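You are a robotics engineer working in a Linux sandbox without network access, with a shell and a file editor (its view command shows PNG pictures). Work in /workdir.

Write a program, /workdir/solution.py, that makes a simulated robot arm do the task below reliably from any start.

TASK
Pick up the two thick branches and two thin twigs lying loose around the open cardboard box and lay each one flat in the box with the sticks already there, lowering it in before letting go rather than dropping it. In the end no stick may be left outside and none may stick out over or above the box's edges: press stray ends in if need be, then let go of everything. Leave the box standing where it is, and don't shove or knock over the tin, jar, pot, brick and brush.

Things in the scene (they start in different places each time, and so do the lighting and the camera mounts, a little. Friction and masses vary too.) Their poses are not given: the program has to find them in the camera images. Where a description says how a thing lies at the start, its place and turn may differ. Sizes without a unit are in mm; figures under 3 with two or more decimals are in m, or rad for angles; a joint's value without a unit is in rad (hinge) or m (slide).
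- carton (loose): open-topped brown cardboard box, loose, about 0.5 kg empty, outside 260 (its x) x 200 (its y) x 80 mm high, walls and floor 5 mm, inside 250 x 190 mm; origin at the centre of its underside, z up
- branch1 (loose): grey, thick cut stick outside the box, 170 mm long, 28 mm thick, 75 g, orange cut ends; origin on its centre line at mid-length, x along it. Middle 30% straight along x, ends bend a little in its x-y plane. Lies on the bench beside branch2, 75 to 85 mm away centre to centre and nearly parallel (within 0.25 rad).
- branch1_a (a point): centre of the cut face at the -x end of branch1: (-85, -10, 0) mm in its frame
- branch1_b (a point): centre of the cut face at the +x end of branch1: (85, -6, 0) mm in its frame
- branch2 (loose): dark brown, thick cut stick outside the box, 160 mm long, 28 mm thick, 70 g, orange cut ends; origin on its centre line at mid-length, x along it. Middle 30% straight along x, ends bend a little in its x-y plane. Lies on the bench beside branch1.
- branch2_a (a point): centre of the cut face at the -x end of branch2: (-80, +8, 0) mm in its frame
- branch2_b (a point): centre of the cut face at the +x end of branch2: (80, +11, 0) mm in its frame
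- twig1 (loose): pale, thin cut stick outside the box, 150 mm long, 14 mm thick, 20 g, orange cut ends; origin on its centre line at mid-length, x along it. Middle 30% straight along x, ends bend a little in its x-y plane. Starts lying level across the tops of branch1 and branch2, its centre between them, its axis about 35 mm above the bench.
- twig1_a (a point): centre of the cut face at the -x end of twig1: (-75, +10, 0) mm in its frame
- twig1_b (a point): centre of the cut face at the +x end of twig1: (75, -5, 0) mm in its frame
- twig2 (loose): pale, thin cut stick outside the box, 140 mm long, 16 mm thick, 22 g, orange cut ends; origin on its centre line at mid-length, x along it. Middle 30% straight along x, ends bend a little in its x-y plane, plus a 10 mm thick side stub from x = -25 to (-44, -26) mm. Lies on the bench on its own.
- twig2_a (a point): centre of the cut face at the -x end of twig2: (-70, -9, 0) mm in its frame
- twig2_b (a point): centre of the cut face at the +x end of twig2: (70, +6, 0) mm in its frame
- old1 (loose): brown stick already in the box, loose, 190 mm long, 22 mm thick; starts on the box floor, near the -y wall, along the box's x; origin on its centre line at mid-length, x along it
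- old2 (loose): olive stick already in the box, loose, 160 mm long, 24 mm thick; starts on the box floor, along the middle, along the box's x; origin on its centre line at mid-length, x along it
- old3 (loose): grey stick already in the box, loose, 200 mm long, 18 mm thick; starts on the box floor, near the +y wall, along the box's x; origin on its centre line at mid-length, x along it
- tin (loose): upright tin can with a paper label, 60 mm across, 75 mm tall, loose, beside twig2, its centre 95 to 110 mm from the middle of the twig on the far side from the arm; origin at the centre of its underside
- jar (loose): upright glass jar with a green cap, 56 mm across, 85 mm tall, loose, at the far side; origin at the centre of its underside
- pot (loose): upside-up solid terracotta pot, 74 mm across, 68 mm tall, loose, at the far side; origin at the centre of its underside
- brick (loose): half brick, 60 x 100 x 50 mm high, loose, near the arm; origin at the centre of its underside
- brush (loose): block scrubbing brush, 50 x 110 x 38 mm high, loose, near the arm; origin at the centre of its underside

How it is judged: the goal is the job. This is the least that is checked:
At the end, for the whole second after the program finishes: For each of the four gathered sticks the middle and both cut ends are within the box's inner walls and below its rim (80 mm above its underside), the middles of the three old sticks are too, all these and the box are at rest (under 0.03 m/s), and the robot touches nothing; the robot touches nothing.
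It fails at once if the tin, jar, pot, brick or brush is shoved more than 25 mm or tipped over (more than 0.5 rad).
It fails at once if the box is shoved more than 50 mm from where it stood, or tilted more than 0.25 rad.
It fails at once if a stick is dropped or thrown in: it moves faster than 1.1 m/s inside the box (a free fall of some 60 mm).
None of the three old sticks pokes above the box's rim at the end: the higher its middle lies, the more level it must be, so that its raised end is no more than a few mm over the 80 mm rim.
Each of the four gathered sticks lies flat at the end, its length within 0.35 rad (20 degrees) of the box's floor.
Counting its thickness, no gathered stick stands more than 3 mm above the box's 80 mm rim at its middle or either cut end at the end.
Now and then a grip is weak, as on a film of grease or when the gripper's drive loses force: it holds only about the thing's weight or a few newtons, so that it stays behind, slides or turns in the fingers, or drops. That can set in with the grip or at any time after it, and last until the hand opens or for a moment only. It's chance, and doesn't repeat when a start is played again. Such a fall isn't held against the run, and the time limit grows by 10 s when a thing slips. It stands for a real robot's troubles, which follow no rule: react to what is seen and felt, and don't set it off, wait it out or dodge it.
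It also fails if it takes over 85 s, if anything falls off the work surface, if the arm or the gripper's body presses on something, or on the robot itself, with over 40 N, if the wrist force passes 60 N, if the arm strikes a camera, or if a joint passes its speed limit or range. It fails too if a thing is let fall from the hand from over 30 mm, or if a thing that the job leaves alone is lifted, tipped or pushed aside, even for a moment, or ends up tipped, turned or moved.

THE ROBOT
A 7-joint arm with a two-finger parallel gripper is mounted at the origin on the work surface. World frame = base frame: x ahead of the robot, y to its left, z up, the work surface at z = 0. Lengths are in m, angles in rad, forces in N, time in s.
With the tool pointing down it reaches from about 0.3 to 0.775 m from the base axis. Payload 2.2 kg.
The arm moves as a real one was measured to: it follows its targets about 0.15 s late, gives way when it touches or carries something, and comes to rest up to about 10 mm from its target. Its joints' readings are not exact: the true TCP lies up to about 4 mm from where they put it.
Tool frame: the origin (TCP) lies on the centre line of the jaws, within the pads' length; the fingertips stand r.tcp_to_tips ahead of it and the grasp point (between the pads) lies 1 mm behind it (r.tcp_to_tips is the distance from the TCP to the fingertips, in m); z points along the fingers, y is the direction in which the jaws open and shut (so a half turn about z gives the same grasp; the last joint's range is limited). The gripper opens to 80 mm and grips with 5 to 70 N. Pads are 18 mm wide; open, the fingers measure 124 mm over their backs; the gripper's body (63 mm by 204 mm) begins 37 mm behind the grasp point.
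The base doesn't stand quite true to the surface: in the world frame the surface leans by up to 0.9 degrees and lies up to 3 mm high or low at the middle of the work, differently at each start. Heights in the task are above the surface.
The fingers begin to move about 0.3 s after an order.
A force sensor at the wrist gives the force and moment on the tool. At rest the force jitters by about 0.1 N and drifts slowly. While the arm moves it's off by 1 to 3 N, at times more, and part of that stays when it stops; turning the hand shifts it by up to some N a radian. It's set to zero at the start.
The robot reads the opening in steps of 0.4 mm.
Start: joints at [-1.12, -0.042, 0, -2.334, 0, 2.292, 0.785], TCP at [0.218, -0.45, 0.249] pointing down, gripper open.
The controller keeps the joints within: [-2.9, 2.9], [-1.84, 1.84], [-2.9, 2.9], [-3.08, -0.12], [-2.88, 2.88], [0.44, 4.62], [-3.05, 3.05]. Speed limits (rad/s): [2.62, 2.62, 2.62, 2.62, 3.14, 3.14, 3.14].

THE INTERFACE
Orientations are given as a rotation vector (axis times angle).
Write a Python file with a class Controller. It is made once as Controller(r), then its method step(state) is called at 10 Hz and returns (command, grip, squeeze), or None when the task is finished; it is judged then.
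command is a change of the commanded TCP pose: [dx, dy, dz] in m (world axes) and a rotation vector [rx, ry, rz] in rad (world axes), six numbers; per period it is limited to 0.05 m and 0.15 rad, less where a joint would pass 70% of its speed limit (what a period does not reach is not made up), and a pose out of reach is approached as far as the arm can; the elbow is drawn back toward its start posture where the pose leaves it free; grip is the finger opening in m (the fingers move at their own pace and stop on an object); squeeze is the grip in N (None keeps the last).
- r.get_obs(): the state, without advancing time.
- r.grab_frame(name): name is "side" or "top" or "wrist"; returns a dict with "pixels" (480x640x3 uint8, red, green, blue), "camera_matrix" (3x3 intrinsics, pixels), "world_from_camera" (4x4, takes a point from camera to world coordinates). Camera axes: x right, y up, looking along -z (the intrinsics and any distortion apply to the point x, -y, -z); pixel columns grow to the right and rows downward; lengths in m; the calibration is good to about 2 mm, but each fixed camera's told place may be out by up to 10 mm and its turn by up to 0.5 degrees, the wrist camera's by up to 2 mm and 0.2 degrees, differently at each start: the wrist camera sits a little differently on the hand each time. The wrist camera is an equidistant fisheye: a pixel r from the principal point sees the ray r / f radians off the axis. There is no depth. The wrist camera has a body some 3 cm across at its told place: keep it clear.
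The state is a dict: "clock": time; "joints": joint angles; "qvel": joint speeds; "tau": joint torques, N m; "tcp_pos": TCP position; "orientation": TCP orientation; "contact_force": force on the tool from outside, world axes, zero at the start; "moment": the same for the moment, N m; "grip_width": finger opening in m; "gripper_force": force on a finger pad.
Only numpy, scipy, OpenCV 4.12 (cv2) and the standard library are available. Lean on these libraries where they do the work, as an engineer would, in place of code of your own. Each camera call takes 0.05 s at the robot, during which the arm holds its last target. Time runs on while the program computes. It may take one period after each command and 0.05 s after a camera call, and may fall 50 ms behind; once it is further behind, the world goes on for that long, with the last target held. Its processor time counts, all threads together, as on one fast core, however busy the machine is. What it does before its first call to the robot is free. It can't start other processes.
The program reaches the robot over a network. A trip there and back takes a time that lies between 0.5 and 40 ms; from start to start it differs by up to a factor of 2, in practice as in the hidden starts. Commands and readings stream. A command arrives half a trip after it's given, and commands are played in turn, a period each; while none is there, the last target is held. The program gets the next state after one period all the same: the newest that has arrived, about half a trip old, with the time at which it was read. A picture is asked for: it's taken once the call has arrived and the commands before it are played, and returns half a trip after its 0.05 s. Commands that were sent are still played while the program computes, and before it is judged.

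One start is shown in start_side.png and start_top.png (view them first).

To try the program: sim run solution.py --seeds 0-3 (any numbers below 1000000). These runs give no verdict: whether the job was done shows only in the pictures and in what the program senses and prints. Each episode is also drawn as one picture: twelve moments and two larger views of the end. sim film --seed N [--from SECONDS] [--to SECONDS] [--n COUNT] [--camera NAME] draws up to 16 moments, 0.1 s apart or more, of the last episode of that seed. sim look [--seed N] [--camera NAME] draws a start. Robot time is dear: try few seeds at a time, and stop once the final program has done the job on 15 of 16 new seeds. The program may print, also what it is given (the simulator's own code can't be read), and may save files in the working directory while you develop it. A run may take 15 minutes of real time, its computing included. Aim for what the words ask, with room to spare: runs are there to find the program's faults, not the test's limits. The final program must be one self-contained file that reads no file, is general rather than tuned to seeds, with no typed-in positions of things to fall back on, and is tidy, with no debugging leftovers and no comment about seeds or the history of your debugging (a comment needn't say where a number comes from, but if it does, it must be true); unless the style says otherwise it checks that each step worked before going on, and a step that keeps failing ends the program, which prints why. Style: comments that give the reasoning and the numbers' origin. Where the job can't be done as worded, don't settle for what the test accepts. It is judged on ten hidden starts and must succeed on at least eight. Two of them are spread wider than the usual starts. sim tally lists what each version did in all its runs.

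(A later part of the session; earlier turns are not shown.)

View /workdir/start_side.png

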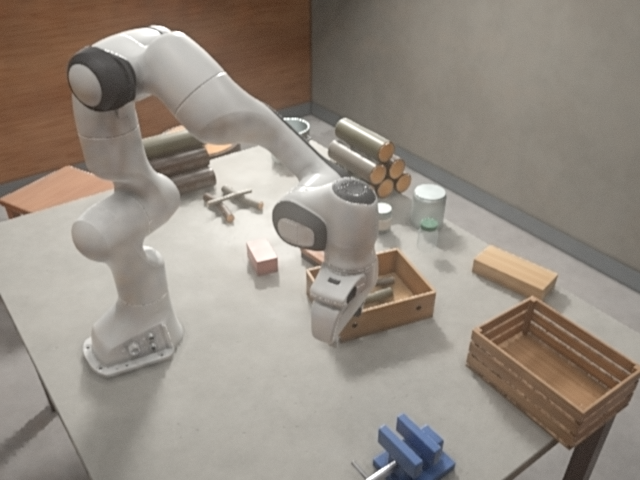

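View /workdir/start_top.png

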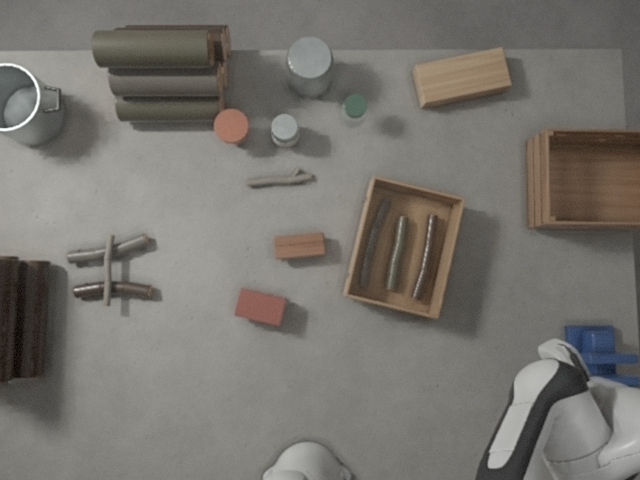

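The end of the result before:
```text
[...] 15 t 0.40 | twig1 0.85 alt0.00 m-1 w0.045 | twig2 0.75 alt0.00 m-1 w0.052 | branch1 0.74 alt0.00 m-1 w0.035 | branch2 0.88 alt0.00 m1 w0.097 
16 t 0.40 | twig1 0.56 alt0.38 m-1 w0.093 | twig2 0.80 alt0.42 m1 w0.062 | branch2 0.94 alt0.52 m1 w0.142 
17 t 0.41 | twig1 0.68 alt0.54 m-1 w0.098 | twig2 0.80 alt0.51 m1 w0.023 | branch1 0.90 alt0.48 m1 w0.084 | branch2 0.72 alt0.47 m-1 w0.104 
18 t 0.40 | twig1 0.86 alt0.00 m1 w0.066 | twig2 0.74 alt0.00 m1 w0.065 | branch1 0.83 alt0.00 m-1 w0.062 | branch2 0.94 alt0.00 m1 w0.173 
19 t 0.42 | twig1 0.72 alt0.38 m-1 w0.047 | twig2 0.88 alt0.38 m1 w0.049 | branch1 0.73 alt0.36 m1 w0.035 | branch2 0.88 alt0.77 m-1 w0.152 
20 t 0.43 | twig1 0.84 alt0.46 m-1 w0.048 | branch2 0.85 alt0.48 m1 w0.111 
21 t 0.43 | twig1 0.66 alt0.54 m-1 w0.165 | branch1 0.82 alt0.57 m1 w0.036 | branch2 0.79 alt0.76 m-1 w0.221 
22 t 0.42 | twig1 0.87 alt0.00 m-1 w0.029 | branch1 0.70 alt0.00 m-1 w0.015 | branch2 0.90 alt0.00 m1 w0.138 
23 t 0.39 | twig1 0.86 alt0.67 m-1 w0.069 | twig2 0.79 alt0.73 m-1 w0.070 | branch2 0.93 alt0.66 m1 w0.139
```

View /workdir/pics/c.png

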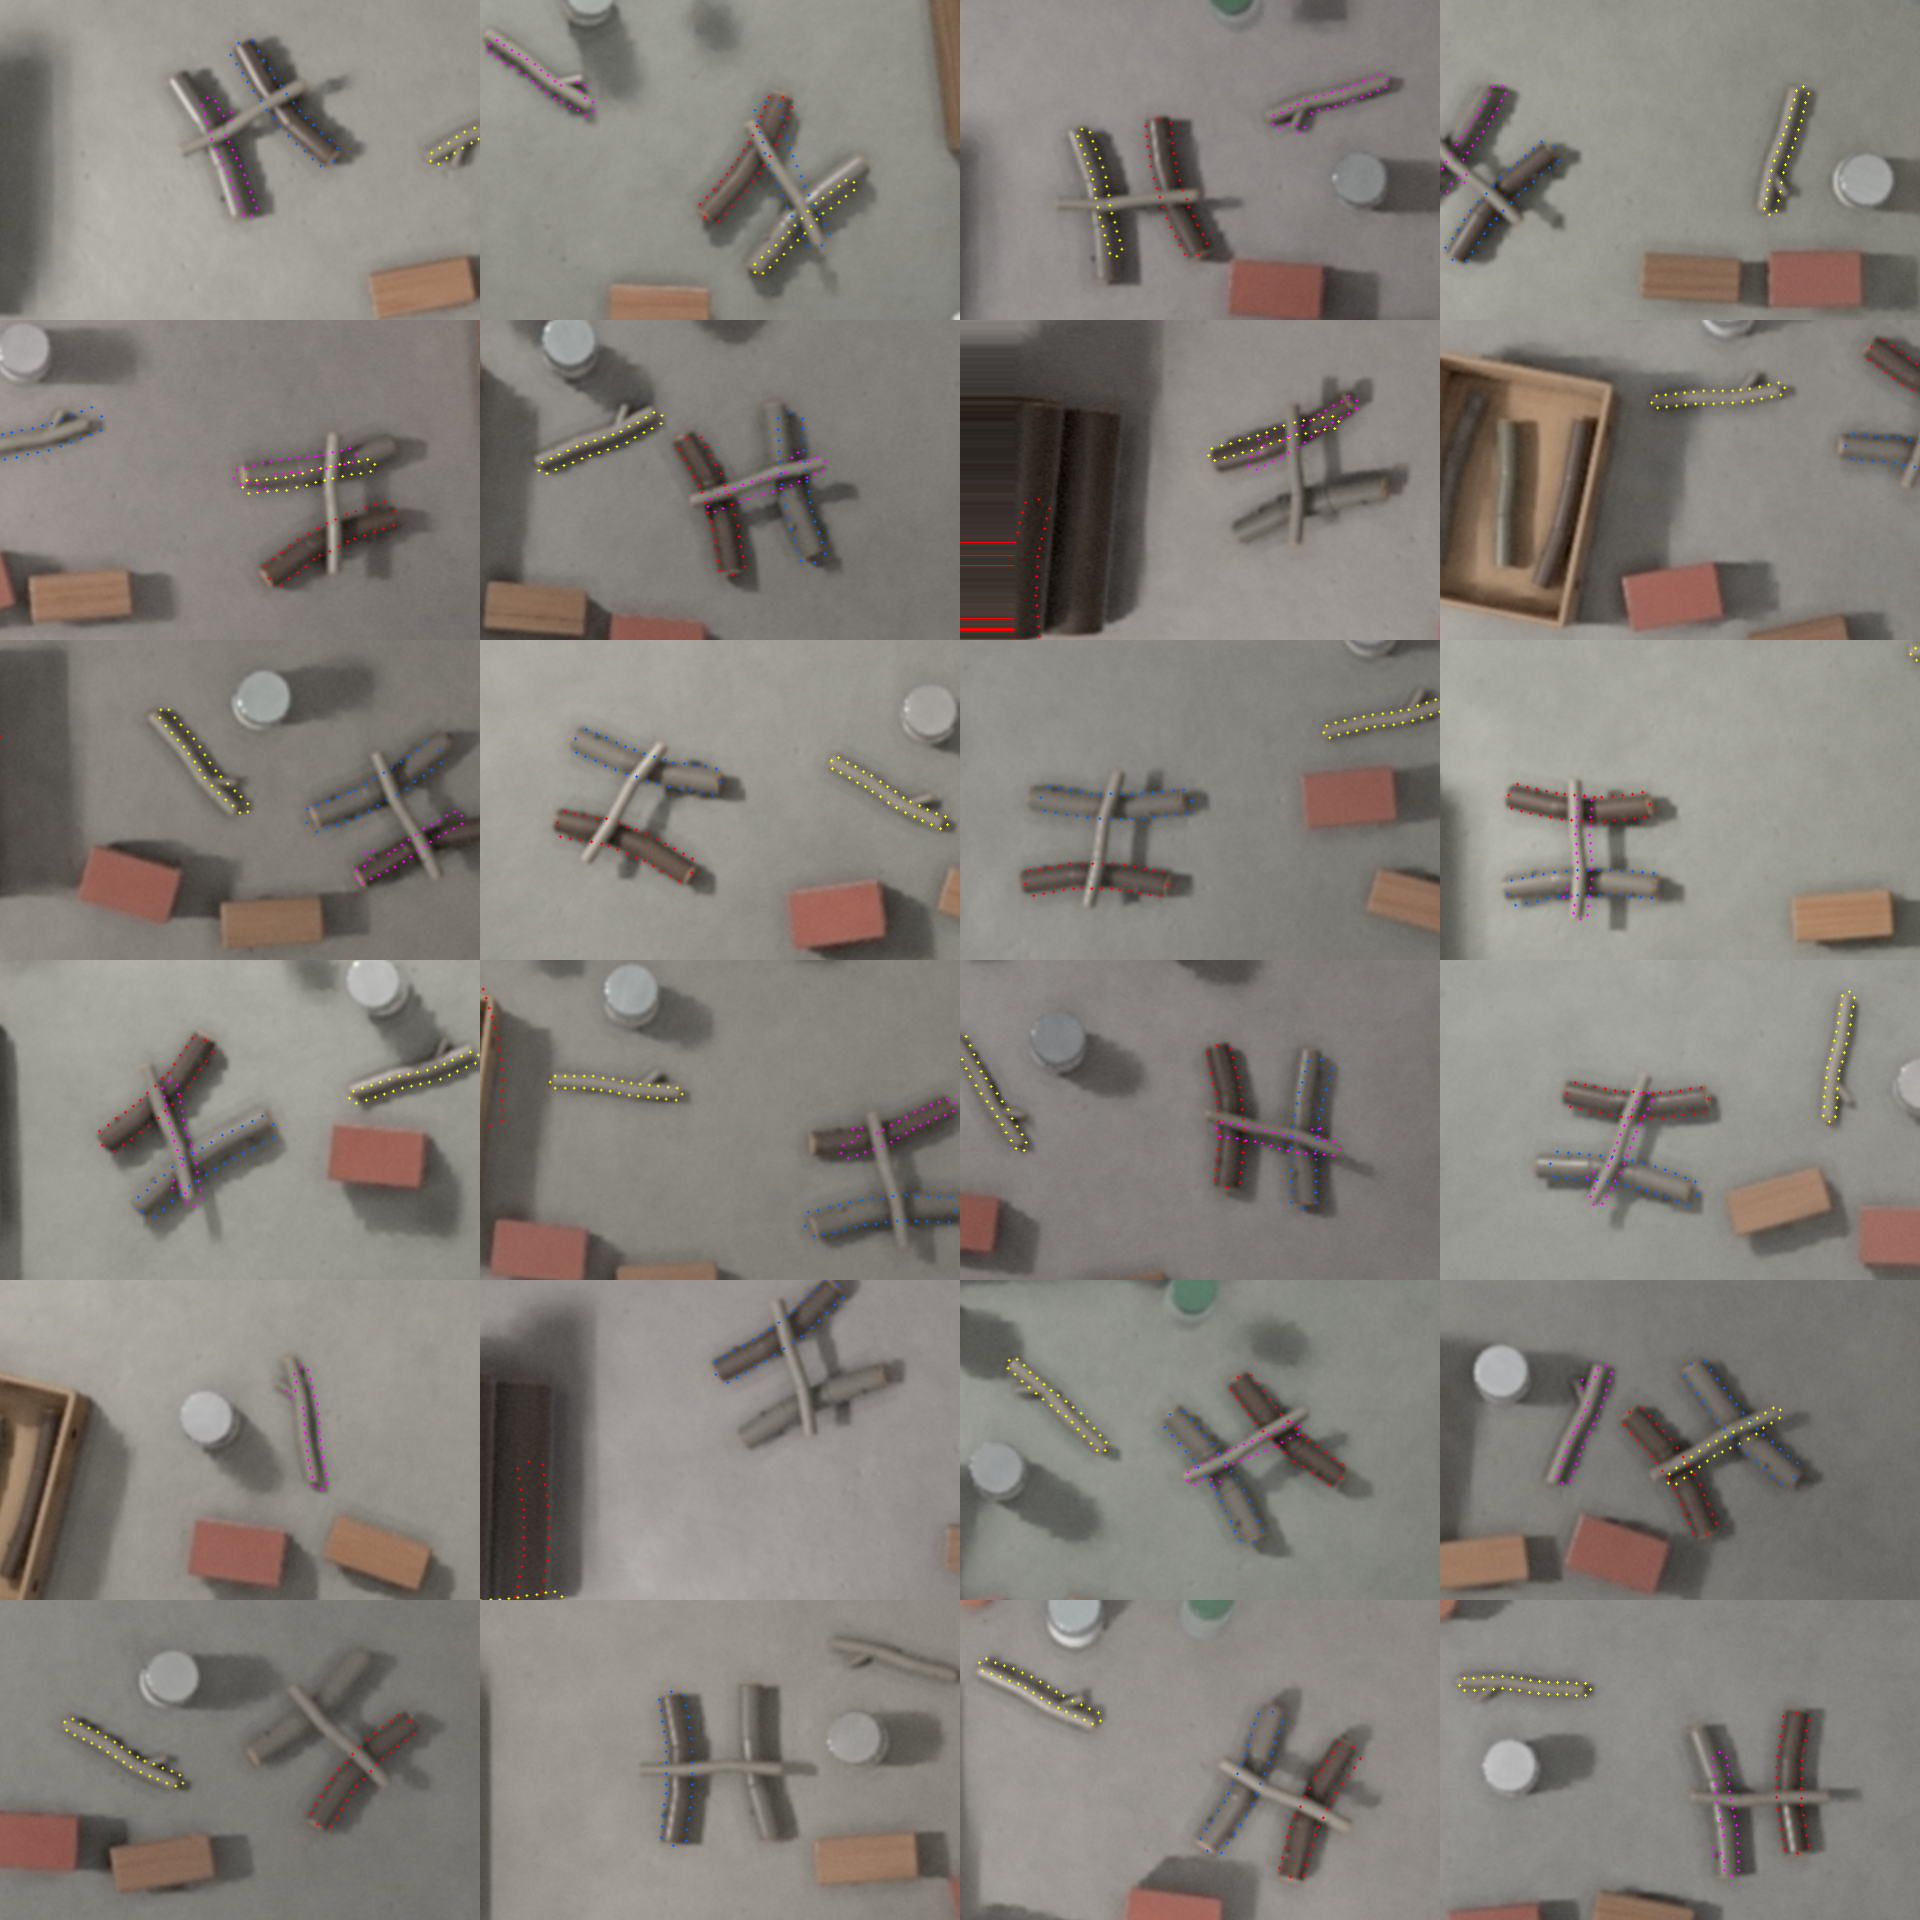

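```bash
cd /workdir; cat > dev/probe1.py <<'E'
import numpy as np, pickle, glob, sys
exec(open('/workdir/dev/v1.py').read().replace('@dataclass(frozen=True)','@dataclass(frozen=True)'))
def tool(yaw): return rot('z',yaw)@np.diag([1.,-1,-1])
class Controller:
    def __init__(s,r):
        s.r=r; s.g=s.run(); s.log=[]; s.shots=[]
    def step(s,st):
        s.st=st
        return next(s.g,None)
    def move(s,p,yaw,T,hold=6):
        p0,y0=s.p.copy(),s.yaw; n=int(T*10)
        for i in range(1,n+hold+1):
            u=min(1,i/n); u=u*u*(3-2*u)
            q=p0+(p-p0)*u; y=y0+(yaw-y0)*u
            c=np.r_[q-s.p,0,0,y-s.yaw]; s.p,s.yaw=q,y
            s.log.append((s.st,q,y))
            yield c,0.08,20
    def shot(s,tag): s.shots.append((tag,s.r.grab_frame('wrist'),s.st))
    def run(s):
        s.p=np.array(s.st['tcp_pos']); R=Rotation.from_rotvec(s.st['orientation']).as_matrix(); s.yaw=np.arctan2(R[1,0],R[0,0])
        top=s.r.grab_frame('top'); v=View(top,False); b,_=find_box(v); a=assign(stick_candidates(v,KINDS),KINDS)
        for f in [f for f in a if f.kind in (BRANCH2,TWIG1)]:
            bear=np.arctan2(f.pos[1],f.pos[0]); yaw=bear+wrap(np.arctan2(f.R[1,0],f.R[0,0])-bear,np.pi)
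            yield from s.move(np.r_[f.pos[:2],0.16],yaw,2.5); s.shot(f.kind.name)
            yield from s.move(np.r_[f.pos[:2],0.11],yaw,0.6); s.shot(f.kind.name)
        bear=np.arctan2(b[1],b[0]); yaw=bear+wrap(b[3]+np.pi/2-bear,np.pi)
        yield from s.move(np.r_[b[:2],0.2],yaw,2.5); s.shot('box')
        yield from s.move(np.r_[b[:2],0.125],yaw,0.8); s.shot('box')
        pickle.dump(dict(top=top,shots=s.shots,log=s.log),open('/workdir/data/p1_%d.pkl'%(b[0]*1000),'wb'))
E
sim run dev/probe1.py --seeds 11-12; sim run dev/probe1.py --seeds 14-14; ls data/p1*
cat > dev/show1.py <<'E'
import pickle,glob,cv2,numpy as np
rows=[]
for f in sorted(glob.glob('data/p1_*')):
    d=pickle.load(open(f,'rb'))
    for k in (1,3,5):
        rows.append(d['shots'][k][1]['pixels'][...,::-1])
cv2.imwrite('pics/c.png',np.vstack([np.hstack(rows[i:i+3]) for i in range(0,len(rows),3)]))
def lin(p):
    p=cv2.GaussianBlur(p.astype(np.float32),(0,0),0.8); p/=np.median(p,axis=(0,1)); return cv2.applyColorMap(np.clip((p[...,2]-p[...,0])*700+80,0,255).astype(np.uint8),cv2.COLORMAP_TURBO)
rows=[lin(r) for r in rows]
ds=[pickle.load(open('data/start_%03d.pkl'%i,'rb')) for i in (4,8,21)]
rows+=[cv2.resize(lin(d['top']['pixels'][...,::-1])[110:365,x:x+340],(640,480)) for d,x in zip(ds,(200,200,100))]
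cv2.imwrite('pics/d.png',np.vstack([np.hstack(rows[i:i+3]) for i in range(0,len(rows),3)]))
np.set_printoptions(precision=3,suppress=True,linewidth=200)
from scipy.spatial.transform import Rotation as R
for st,q,y in d['log'][:90]:
    M=R.from_rotvec(st['orientation']).as_matrix()
    print('%.2f'%st['clock'],q,np.round((st['tcp_pos']-q)*1000,1),'%.3f'%(np.arctan2(M[1,0],M[0,0])-y),M[:2,2],np.round(st['contact_force'],1))
E
python3 dev/show1.py
```

View /workdir/pics/c.png

View /workdir/pics/d.png

```text
seed 11: ran (15.25 s, 0.48 s of it while the program computed)
  peaks (forces smoothed over 0.04 s; joint_speed as a share of its limit): {'wrist_N': 1.06, 'joint_speed': 0.34}
seed 12: ran (15.22 s, 0.46 s of it while the program computed)
  peaks (forces smoothed over 0.04 s; joint_speed as a share of its limit): {'wrist_N': 1.09, 'joint_speed': 0.32}
seed 11 drawn, picture: /workdir/pics/film_49_11.png
seed 12 drawn, picture: /workdir/pics/film_49_12.png
2 run
seed 14: ran (15.31 s, 0.53 s of it while the program computed)
  peaks (forces smoothed over 0.04 s; joint_speed as a share of its limit): {'wrist_N': 1.04, 'joint_speed': 0.21}
seed 14 drawn, picture: /workdir/pics/film_50_14.png
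1 run
data/p1_508.pkl
data/p1_536.pkl
data/p1_540.pkl
0.00 [ 0.219 -0.447  0.248] [-1.6 -2.4  0.4] -0.008 [-0.001  0.002] [0. 0. 0.]
0.68 [ 0.224 -0.44   0.247] [-6.2 -9.3  1.6] -0.032 [-0.001  0.002] [-0.   0.4 -0.1]
0.78 [ 0.231 -0.429  0.245] [-13.3 -20.    3.2] -0.069 [-0.001  0.003] [-0.6  0.1  0.8]
0.88 [ 0.241 -0.414  0.242] [-20.3 -31.5   4. ] -0.112 [-0.003  0.006] [-0.6  0.7  0.4]
0.98 [ 0.253 -0.396  0.239] [-24.9 -41.7   3.4] -0.151 [-0.008  0.014] [-1.1  0.5  0.1]
1.08 [ 0.267 -0.374  0.235] [-28.3 -49.9   3. ] -0.184 [-0.014  0.022] [-0.   0.  -0.7]
1.18 [ 0.283 -0.351  0.231] [-31.8 -56.6   3.9] -0.211 [-0.021  0.029] [-0.5 -0.3  0.8]
1.28 [ 0.3   -0.325  0.227] [-35.4 -62.2   5.5] -0.235 [-0.028  0.03 ] [-0.2 -1.  -1.1]
1.38 [ 0.318 -0.297  0.222] [-38.7 -66.7   6.9] -0.254 [-0.033  0.027] [-1.8 -0.1  0.1]
1.48 [ 0.338 -0.268  0.217] [-41.3 -69.8   7.8] -0.271 [-0.035  0.024] [-0.8 -3.2 -0.1]
1.58 [ 0.358 -0.238  0.212] [-43.4 -72.    8.5] -0.283 [-0.036  0.021] [ 1.1 -1.8 -0.9]
1.68 [ 0.378 -0.208  0.207] [-45.1 -73.2   9.2] -0.293 [-0.036  0.018] [ 0.8  0.3 -1.9]
1.78 [ 0.399 -0.177  0.202] [-46.5 -73.7   9.9] -0.298 [-0.034  0.013] [2.6 0.6 0.2]
1.88 [ 0.419 -0.146  0.196] [-48.4 -73.1  11.7] -0.300 [-0.032  0.007] [ 0.2 -1.   0.7]
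1.98 [ 0.439 -0.116  0.191] [-50.6 -71.5  14.8] -0.299 [-0.027 -0.002] [-0.5  0.4 -3.2]
2.08 [ 0.458 -0.087  0.186] [-52.9 -68.7  16.6] -0.295 [-0.02  -0.008] [1.3 1.7 0.2]
2.18 [ 0.477 -0.059  0.181] [-54.2 -65.   17.1] -0.289 [-0.013 -0.008] [-0.8  1.7  0.8]
2.28 [ 0.494 -0.034  0.177] [-53.3 -60.9  17.5] -0.280 [-0.006 -0.002] [-1.6  1.2  1.3]
2.38 [ 0.51  -0.01   0.173] [-51.1 -57.1  17.4] -0.266 [-0.003  0.   ] [-1.6  3.5  1.8]
2.48 [0.524 0.011 0.169] [-47.8 -52.5  16.6] -0.247 [-0.002  0.001] [-0.7  1.4 -0.5]
2.58 [0.536 0.029 0.166] [-43.7 -46.8  15.2] -0.223 [-0.002  0.002] [2.4 1.7 1.3]
2.68 [0.546 0.044 0.164] [-38.3 -40.   13.4] -0.196 [0.001 0.004] [0.6 1.1 0.5]
2.78 [0.553 0.055 0.162] [-31.8 -32.   11.1] -0.165 [0.004 0.006] [ 0.9 -0.3  1.3]
2.88 [0.558 0.062 0.16 ] [-24.5 -22.3   8.6] -0.129 [0.008 0.009] [ 0.3  0.4 -0. ]
2.98 [0.56  0.065 0.16 ] [-16.4 -11.4   5.9] -0.090 [0.012 0.013] [-1.2  1.2 -0.1]
3.08 [0.56  0.065 0.16 ] [-9.1 -2.9  3.4] -0.055 [0.015 0.016] [-0.2  0.1 -0.7]
3.18 [0.56  0.065 0.16 ] [-4.7  0.8  1.4] -0.035 [0.016 0.017] [ 1.2  1.5 -0.3]
3.28 [0.56  0.065 0.16 ] [-2.8  0.7  0.4] -0.026 [0.015 0.015] [0.7 0.4 0. ]
3.38 [0.56  0.065 0.16 ] [-2.1 -0.7  0.3] -0.021 [0.016 0.012] [0.2 0.7 0.1]
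3.48 [0.56  0.065 0.16 ] [-1.8 -1.3 -0. ] -0.018 [0.016 0.008] [ 0.5 -0.  -0. ]
3.58 [0.56  0.065 0.16 ] [-1.6 -1.4 -0.3] -0.016 [0.016 0.005] [ 0.4  0.2 -0.1]
3.68 [0.56  0.065 0.156] [-1.4 -1.6  3.1] -0.014 [0.016 0.002] [ 0.3  0.2 -0.3]
3.84 [0.56  0.065 0.147] [-1.1 -2.  11.9] -0.011 [ 0.016 -0.003] [ 0.2  0.4 -0.2]
3.94 [0.56  0.065 0.135] [-1.2 -2.4 23.4] -0.011 [ 0.015 -0.005] [0.7 0.8 0.4]
4.04 [0.56  0.065 0.123] [-2.3 -2.8 31.9] -0.011 [ 0.009 -0.007] [ 2.  -0.3  1.3]
4.14 [0.56  0.065 0.114] [-5.2 -2.9 31.9] -0.011 [-0.007 -0.009] [-1.1 -0.4  0.2]
4.24 [0.56  0.065 0.11 ] [-7.  -2.7 23. ] -0.011 [-0.017 -0.007] [-0.8  0.3  0.7]
4.34 [0.56  0.065 0.11 ] [-7.6 -2.5 10.3] -0.012 [-0.021 -0.003] [ 0.6  1.2 -2. ]
4.44 [0.56  0.065 0.11 ] [-7.6 -2.5  1.5] -0.012 [-0.022 -0.001] [ 0.3  0.9 -1.7]
4.54 [0.56  0.065 0.11 ] [-6.7 -2.6 -1. ] -0.012 [-0.02  -0.003] [-0.1  0.2 -0.7]
4.64 [0.56  0.065 0.11 ] [-5.2 -2.5 -0. ] -0.011 [-0.016 -0.005] [ 0.4  0.4 -0.4]
4.74 [0.56  0.065 0.11 ] [-4.3 -2.5  0.4] -0.010 [-0.015 -0.007] [0.3 0.4 0. ]
4.84 [0.56  0.065 0.11 ] [-4.3 -2.7  0.2] -0.009 [-0.015 -0.01 ] [ 0.1  0.3 -0. ]
4.94 [0.559 0.063 0.11 ] [-4.3 -1.6 -0.3] -0.006 [-0.015 -0.011] [ 0.2  0.3 -0.4]
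5.09 [0.559 0.06  0.111] [-3.9  2.  -1.2] 0.001 [-0.016 -0.011] [ 0.1  0.3 -0.2]
5.19 [0.559 0.054 0.112] [-3.4  7.4 -2.3] 0.012 [-0.016 -0.011] [0.2 0.1 0.1]
5.29 [0.558 0.046 0.113] [-2.7 12.8 -4. ] 0.023 [-0.016 -0.011] [ 0.2  0.4 -0.4]
5.39 [0.558 0.036 0.115] [-1.6 17.5 -6. ] 0.033 [-0.017 -0.011] [ 0.3  0.2 -0.1]
5.49 [0.557 0.025 0.117] [-0.3 21.4 -8.2] 0.043 [-0.018 -0.011] [-0.7  0.8 -0.6]
5.59 [0.556 0.013 0.12 ] [ 1.5 25.1 -9.7] 0.052 [-0.017 -0.012] [ 1.1 -0.1 -0.7]
5.69 [ 0.555 -0.001  0.122] [  3.7  28.7 -10.3] 0.059 [-0.014 -0.013] [ 0.1 -0.3 -0.3]
5.79 [ 0.554 -0.016  0.125] [  5.8  31.7 -10.6] 0.066 [-0.01  -0.015] [-0.8  0.6 -0. ]
5.89 [ 0.553 -0.031  0.128] [  6.8  33.6 -11. ] 0.071 [-0.008 -0.015] [ 0.1  1.6 -1.5]
5.99 [ 0.552 -0.047  0.131] [  7.2  34.5 -11.5] 0.075 [-0.006 -0.016] [-0.8  0.5  0.1]
6.09 [ 0.551 -0.063  0.134] [  7.4  35.  -11.7] 0.078 [-0.003 -0.016] [-0.3  1.2  0.1]
6.19 [ 0.55  -0.079  0.136] [  7.7  35.2 -11.7] 0.080 [ 0.001 -0.017] [ 2.3  1.7 -0.3]
6.29 [ 0.549 -0.096  0.139] [  8.   35.1 -11.7] 0.080 [ 0.006 -0.018] [-0.3  1.2 -1.3]
6.39 [ 0.548 -0.112  0.142] [  7.9  34.5 -11.8] 0.080 [ 0.009 -0.019] [ 0.6 -0.  -0.4]
6.49 [ 0.547 -0.127  0.145] [  6.7  33.5 -11.9] 0.078 [ 0.01 -0.02] [0.3 0.6 0.3]
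6.59 [ 0.546 -0.142  0.148] [  5.1  32.1 -11.7] 0.075 [ 0.011 -0.02 ] [-0.4 -0.4  0.1]
6.69 [ 0.545 -0.155  0.15 ] [  4.   30.4 -11. ] 0.071 [ 0.012 -0.021] [0.5 0.6 0.8]
6.79 [ 0.544 -0.168  0.153] [  3.4  28.2 -10.1] 0.067 [ 0.012 -0.022] [ 0.4  0.5 -2.6]
6.89 [ 0.544 -0.179  0.155] [ 3.  25.4 -9.2] 0.061 [ 0.012 -0.022] [-0.  -0.4 -1.7]
6.99 [ 0.543 -0.189  0.157] [ 2.3 22.2 -8.1] 0.055 [ 0.012 -0.023] [-1.5  0.5  0.1]
7.09 [ 0.542 -0.196  0.158] [ 1.6 18.6 -6.8] 0.047 [ 0.011 -0.023] [-0.4 -0.2 -0.3]
7.19 [ 0.542 -0.202  0.159] [ 0.8 14.6 -5.2] 0.039 [ 0.011 -0.022] [ 0.8 -1.  -0.1]
7.29 [ 0.542 -0.206  0.16 ] [ 0.  10.1 -3.7] 0.031 [ 0.011 -0.022] [ 0.3 -0.6  0.5]
7.39 [ 0.542 -0.207  0.16 ] [-0.7  5.2 -2.1] 0.021 [ 0.011 -0.021] [ 0.4 -0.3 -0.1]
7.49 [ 0.542 -0.207  0.16 ] [-1.3  1.  -0.8] 0.013 [ 0.011 -0.021] [ 0.4 -0.3  0.5]
7.59 [ 0.542 -0.207  0.16 ] [-1.6 -1.  -0.2] 0.009 [ 0.011 -0.02 ] [-0.1 -0.1 -0.2]
7.69 [ 0.542 -0.207  0.16 ] [-1.7 -1.4 -0.1] 0.008 [ 0.01 -0.02] [ 0.3  0.3 -0.4]
7.79 [ 0.542 -0.207  0.16 ] [-1.7 -1.4 -0.1] 0.008 [ 0.01 -0.02] [ 0.1  0.4 -0.2]
7.89 [ 0.542 -0.207  0.16 ] [-1.7 -1.4 -0.1] 0.008 [ 0.01 -0.02] [ 0.2  0.2 -0.2]
7.99 [ 0.542 -0.207  0.16 ] [-1.8 -1.4 -0.1] 0.008 [ 0.01 -0.02] [ 0.3  0.2 -0.2]
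8.09 [ 0.542 -0.207  0.156] [-1.8 -1.4  3.6] 0.008 [ 0.01 -0.02] [ 0.4  0.1 -0.2]
8.25 [ 0.542 -0.207  0.147] [-1.8 -1.5 12.9] 0.008 [ 0.01 -0.02] [ 0.3  0.1 -0.2]
8.35 [ 0.542 -0.207  0.135] [-1.9 -1.4 24.4] 0.008 [ 0.009 -0.019] [0.2 0.4 0.8]
8.45 [ 0.542 -0.207  0.123] [-3.1 -0.8 32.1] 0.008 [ 0.002 -0.016] [-0.4 -0.1  1.2]
8.55 [ 0.542 -0.207  0.114] [-5.9  0.3 31.5] 0.008 [-0.013 -0.011] [ 0.7 -0.6 -0.8]
8.65 [ 0.542 -0.207  0.11 ] [-7.6  0.9 22.4] 0.008 [-0.023 -0.008] [ 0.2  0.1 -0.4]
8.75 [ 0.542 -0.207  0.11 ] [-8.   0.9  9.8] 0.009 [-0.026 -0.007] [ 0.7 -0.1 -0.4]
8.85 [ 0.542 -0.207  0.11 ] [-7.9  0.8  1.3] 0.009 [-0.026 -0.008] [ 0.2 -0.3 -1.2]
8.95 [ 0.542 -0.207  0.11 ] [-6.9  0.5 -0.8] 0.009 [-0.024 -0.008] [ 0.3  0.5 -0.6]
9.05 [ 0.542 -0.207  0.11 ] [-5.5 -0.1  0.3] 0.009 [-0.021 -0.009] [-0.3  0.5 -0.4]
9.15 [ 0.542 -0.207  0.11 ] [-4.7 -0.3  0.9] 0.009 [-0.019 -0.009] [ 0.2 -0.1 -0.2]
9.25 [ 0.542 -0.207  0.11 ] [-4.7 -0.2  0.9] 0.009 [-0.019 -0.008] [ 0.2  0.2 -0.1]
9.35 [ 0.542 -0.205  0.11 ] [-4.7 -2.8  0.5] 0.000 [-0.019 -0.007] [ 0.1  0.3 -0.3]
9.50 [ 0.542 -0.197  0.112] [ -4.6 -10.2  -0.7] -0.023 [-0.019 -0.007] [ 0.1 -0.   0. ]
9.60 [ 0.542 -0.185  0.114] [ -4.1 -21.1  -2.7] -0.059 [-0.019 -0.006] [-0.7 -0.1 -0.1]
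9.70 [ 0.542 -0.169  0.116] [ -2.3 -32.6  -5.4] -0.101 [-0.017 -0.003] [ 0.4 -0.6 -0.1]
```

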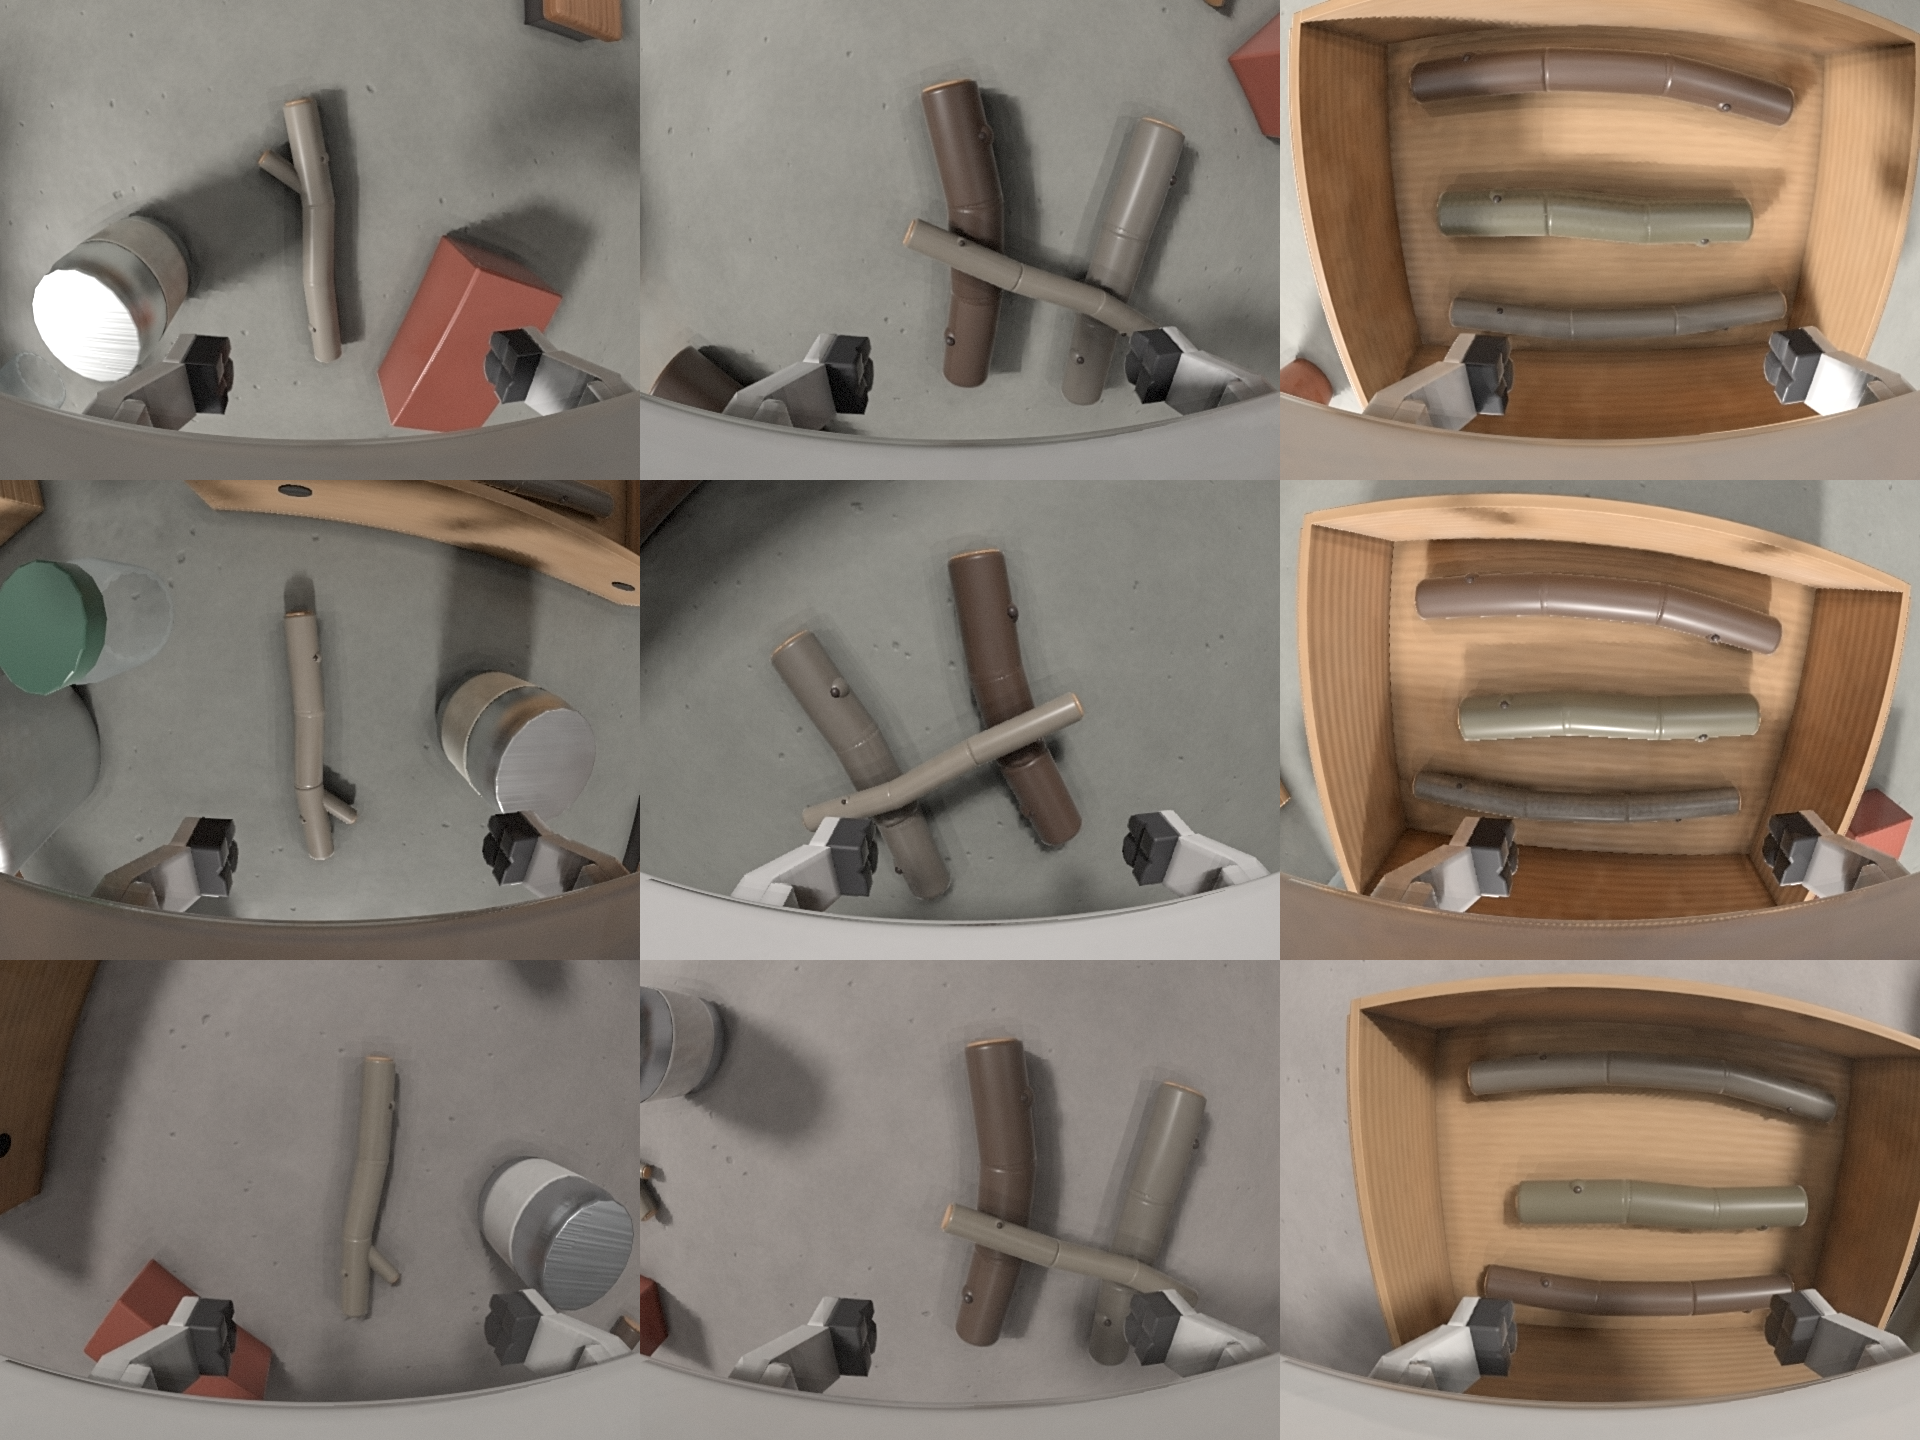

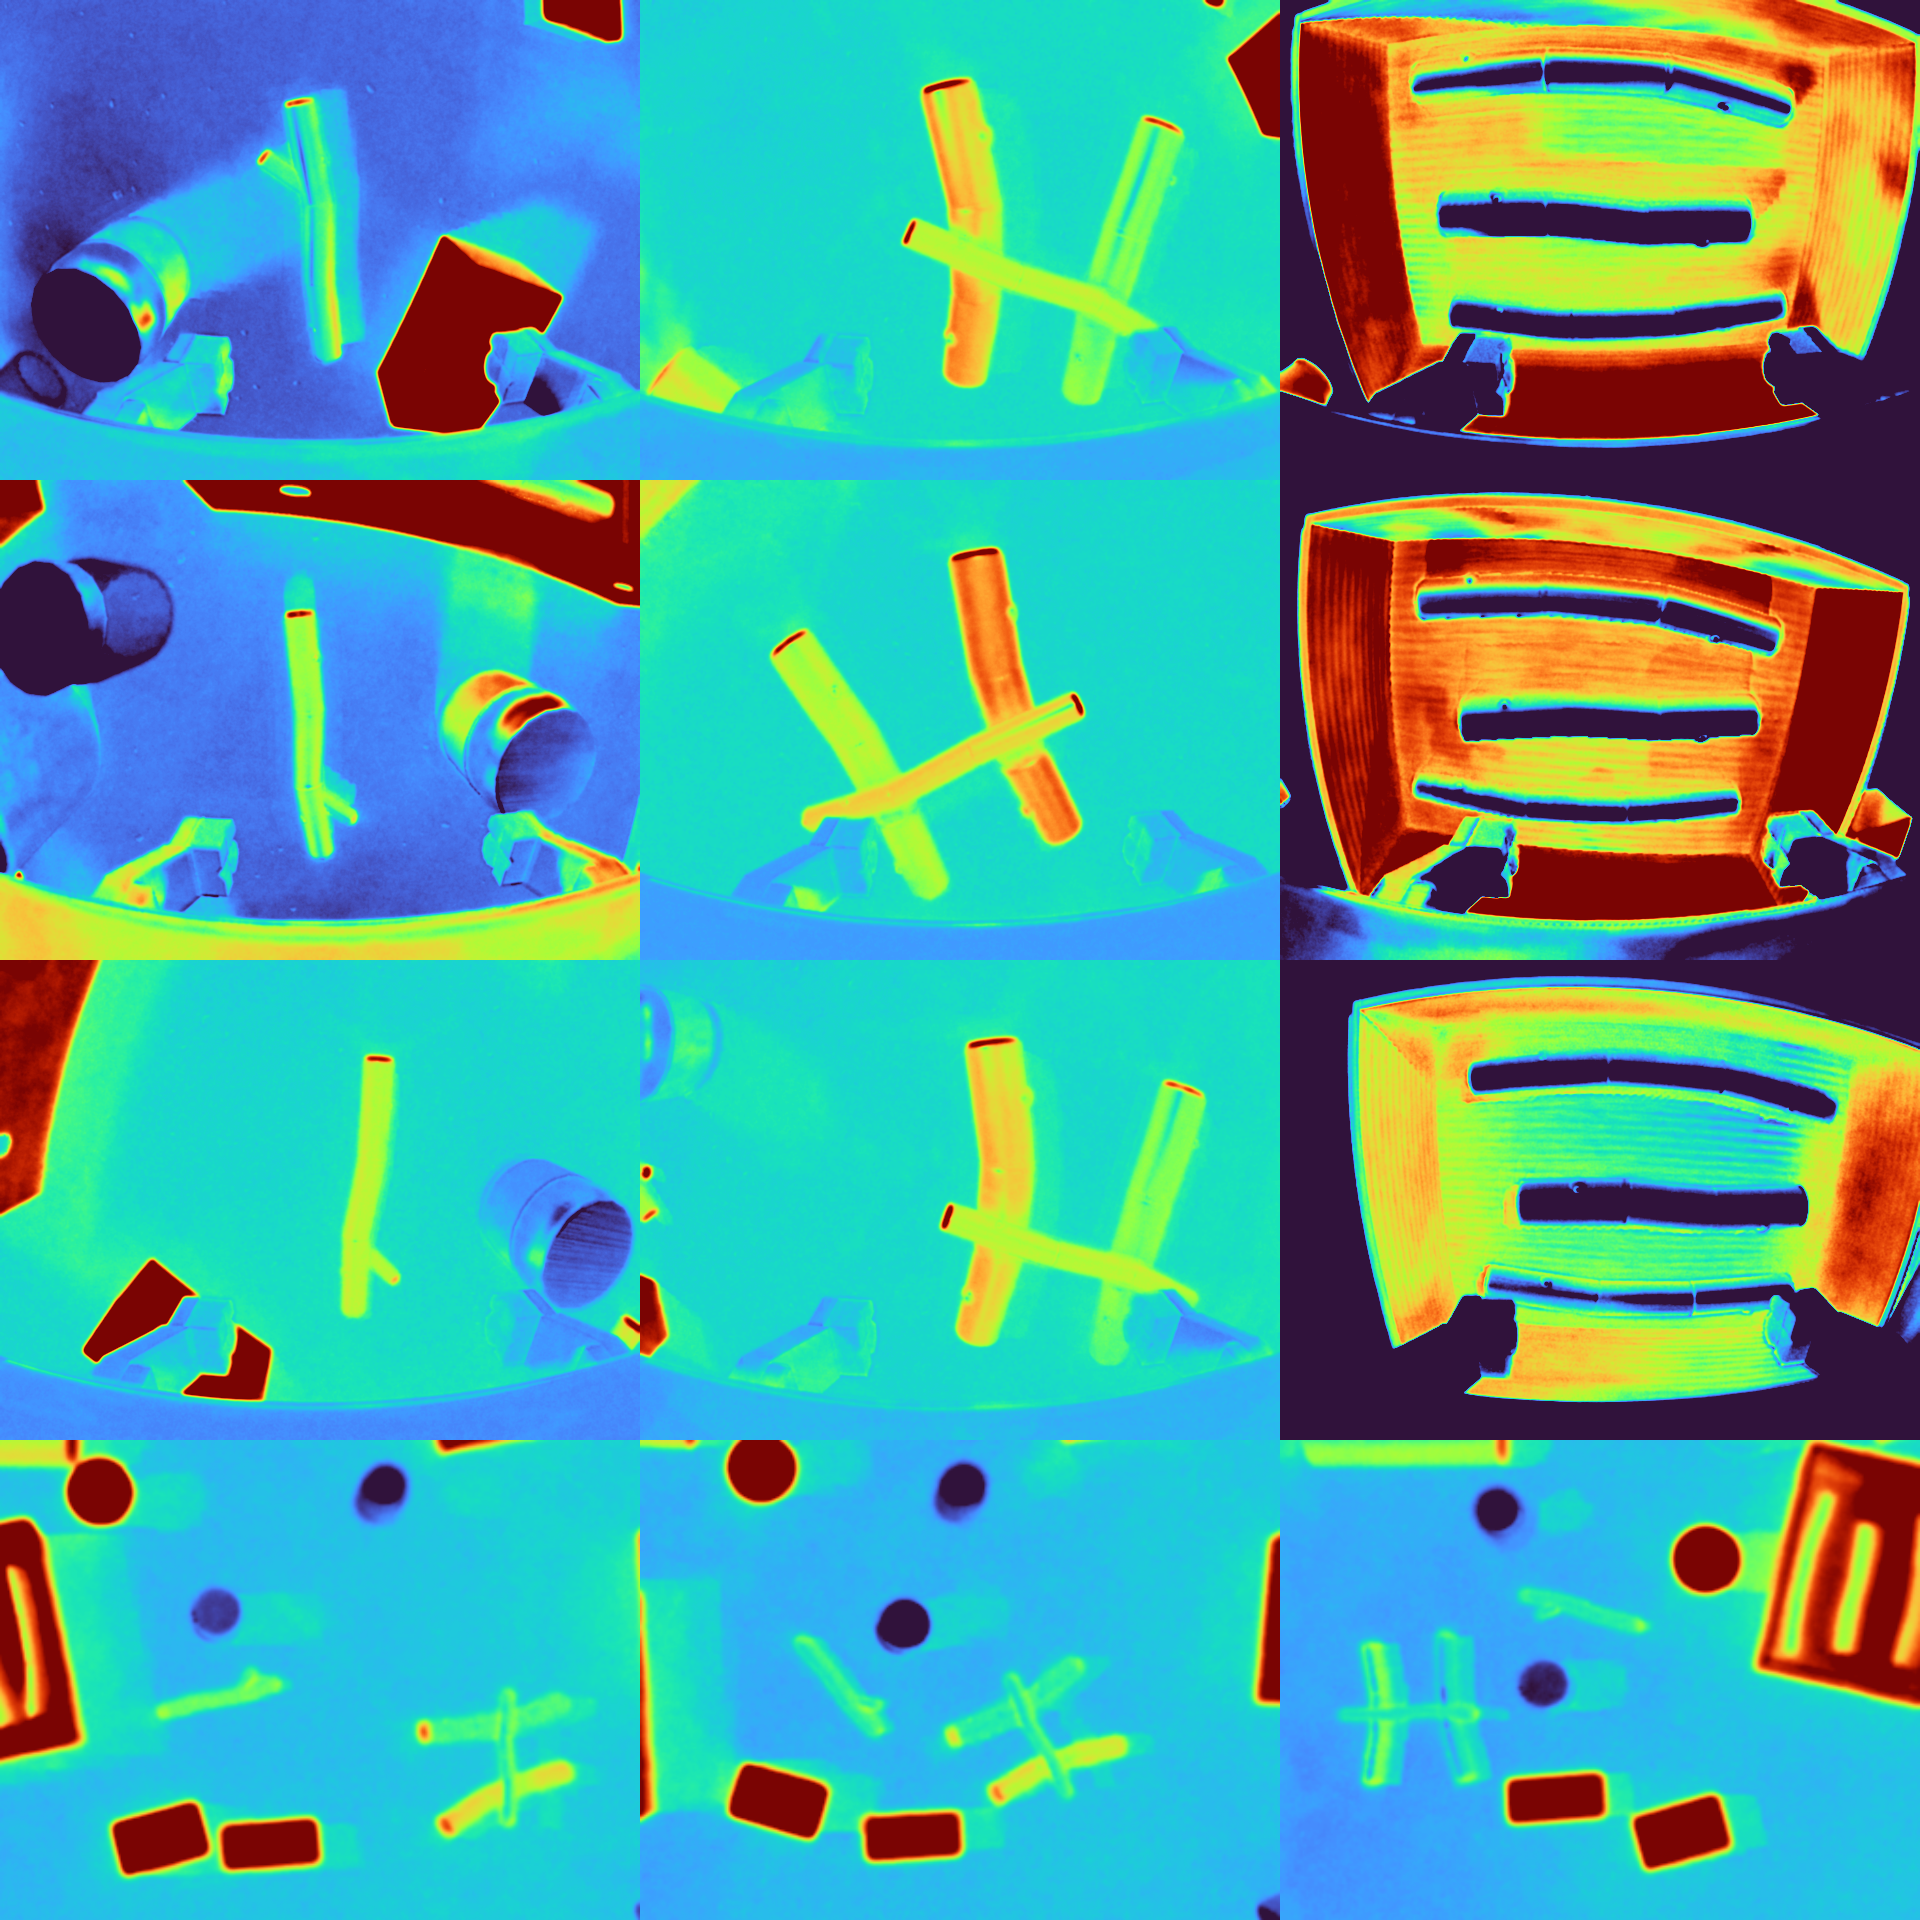

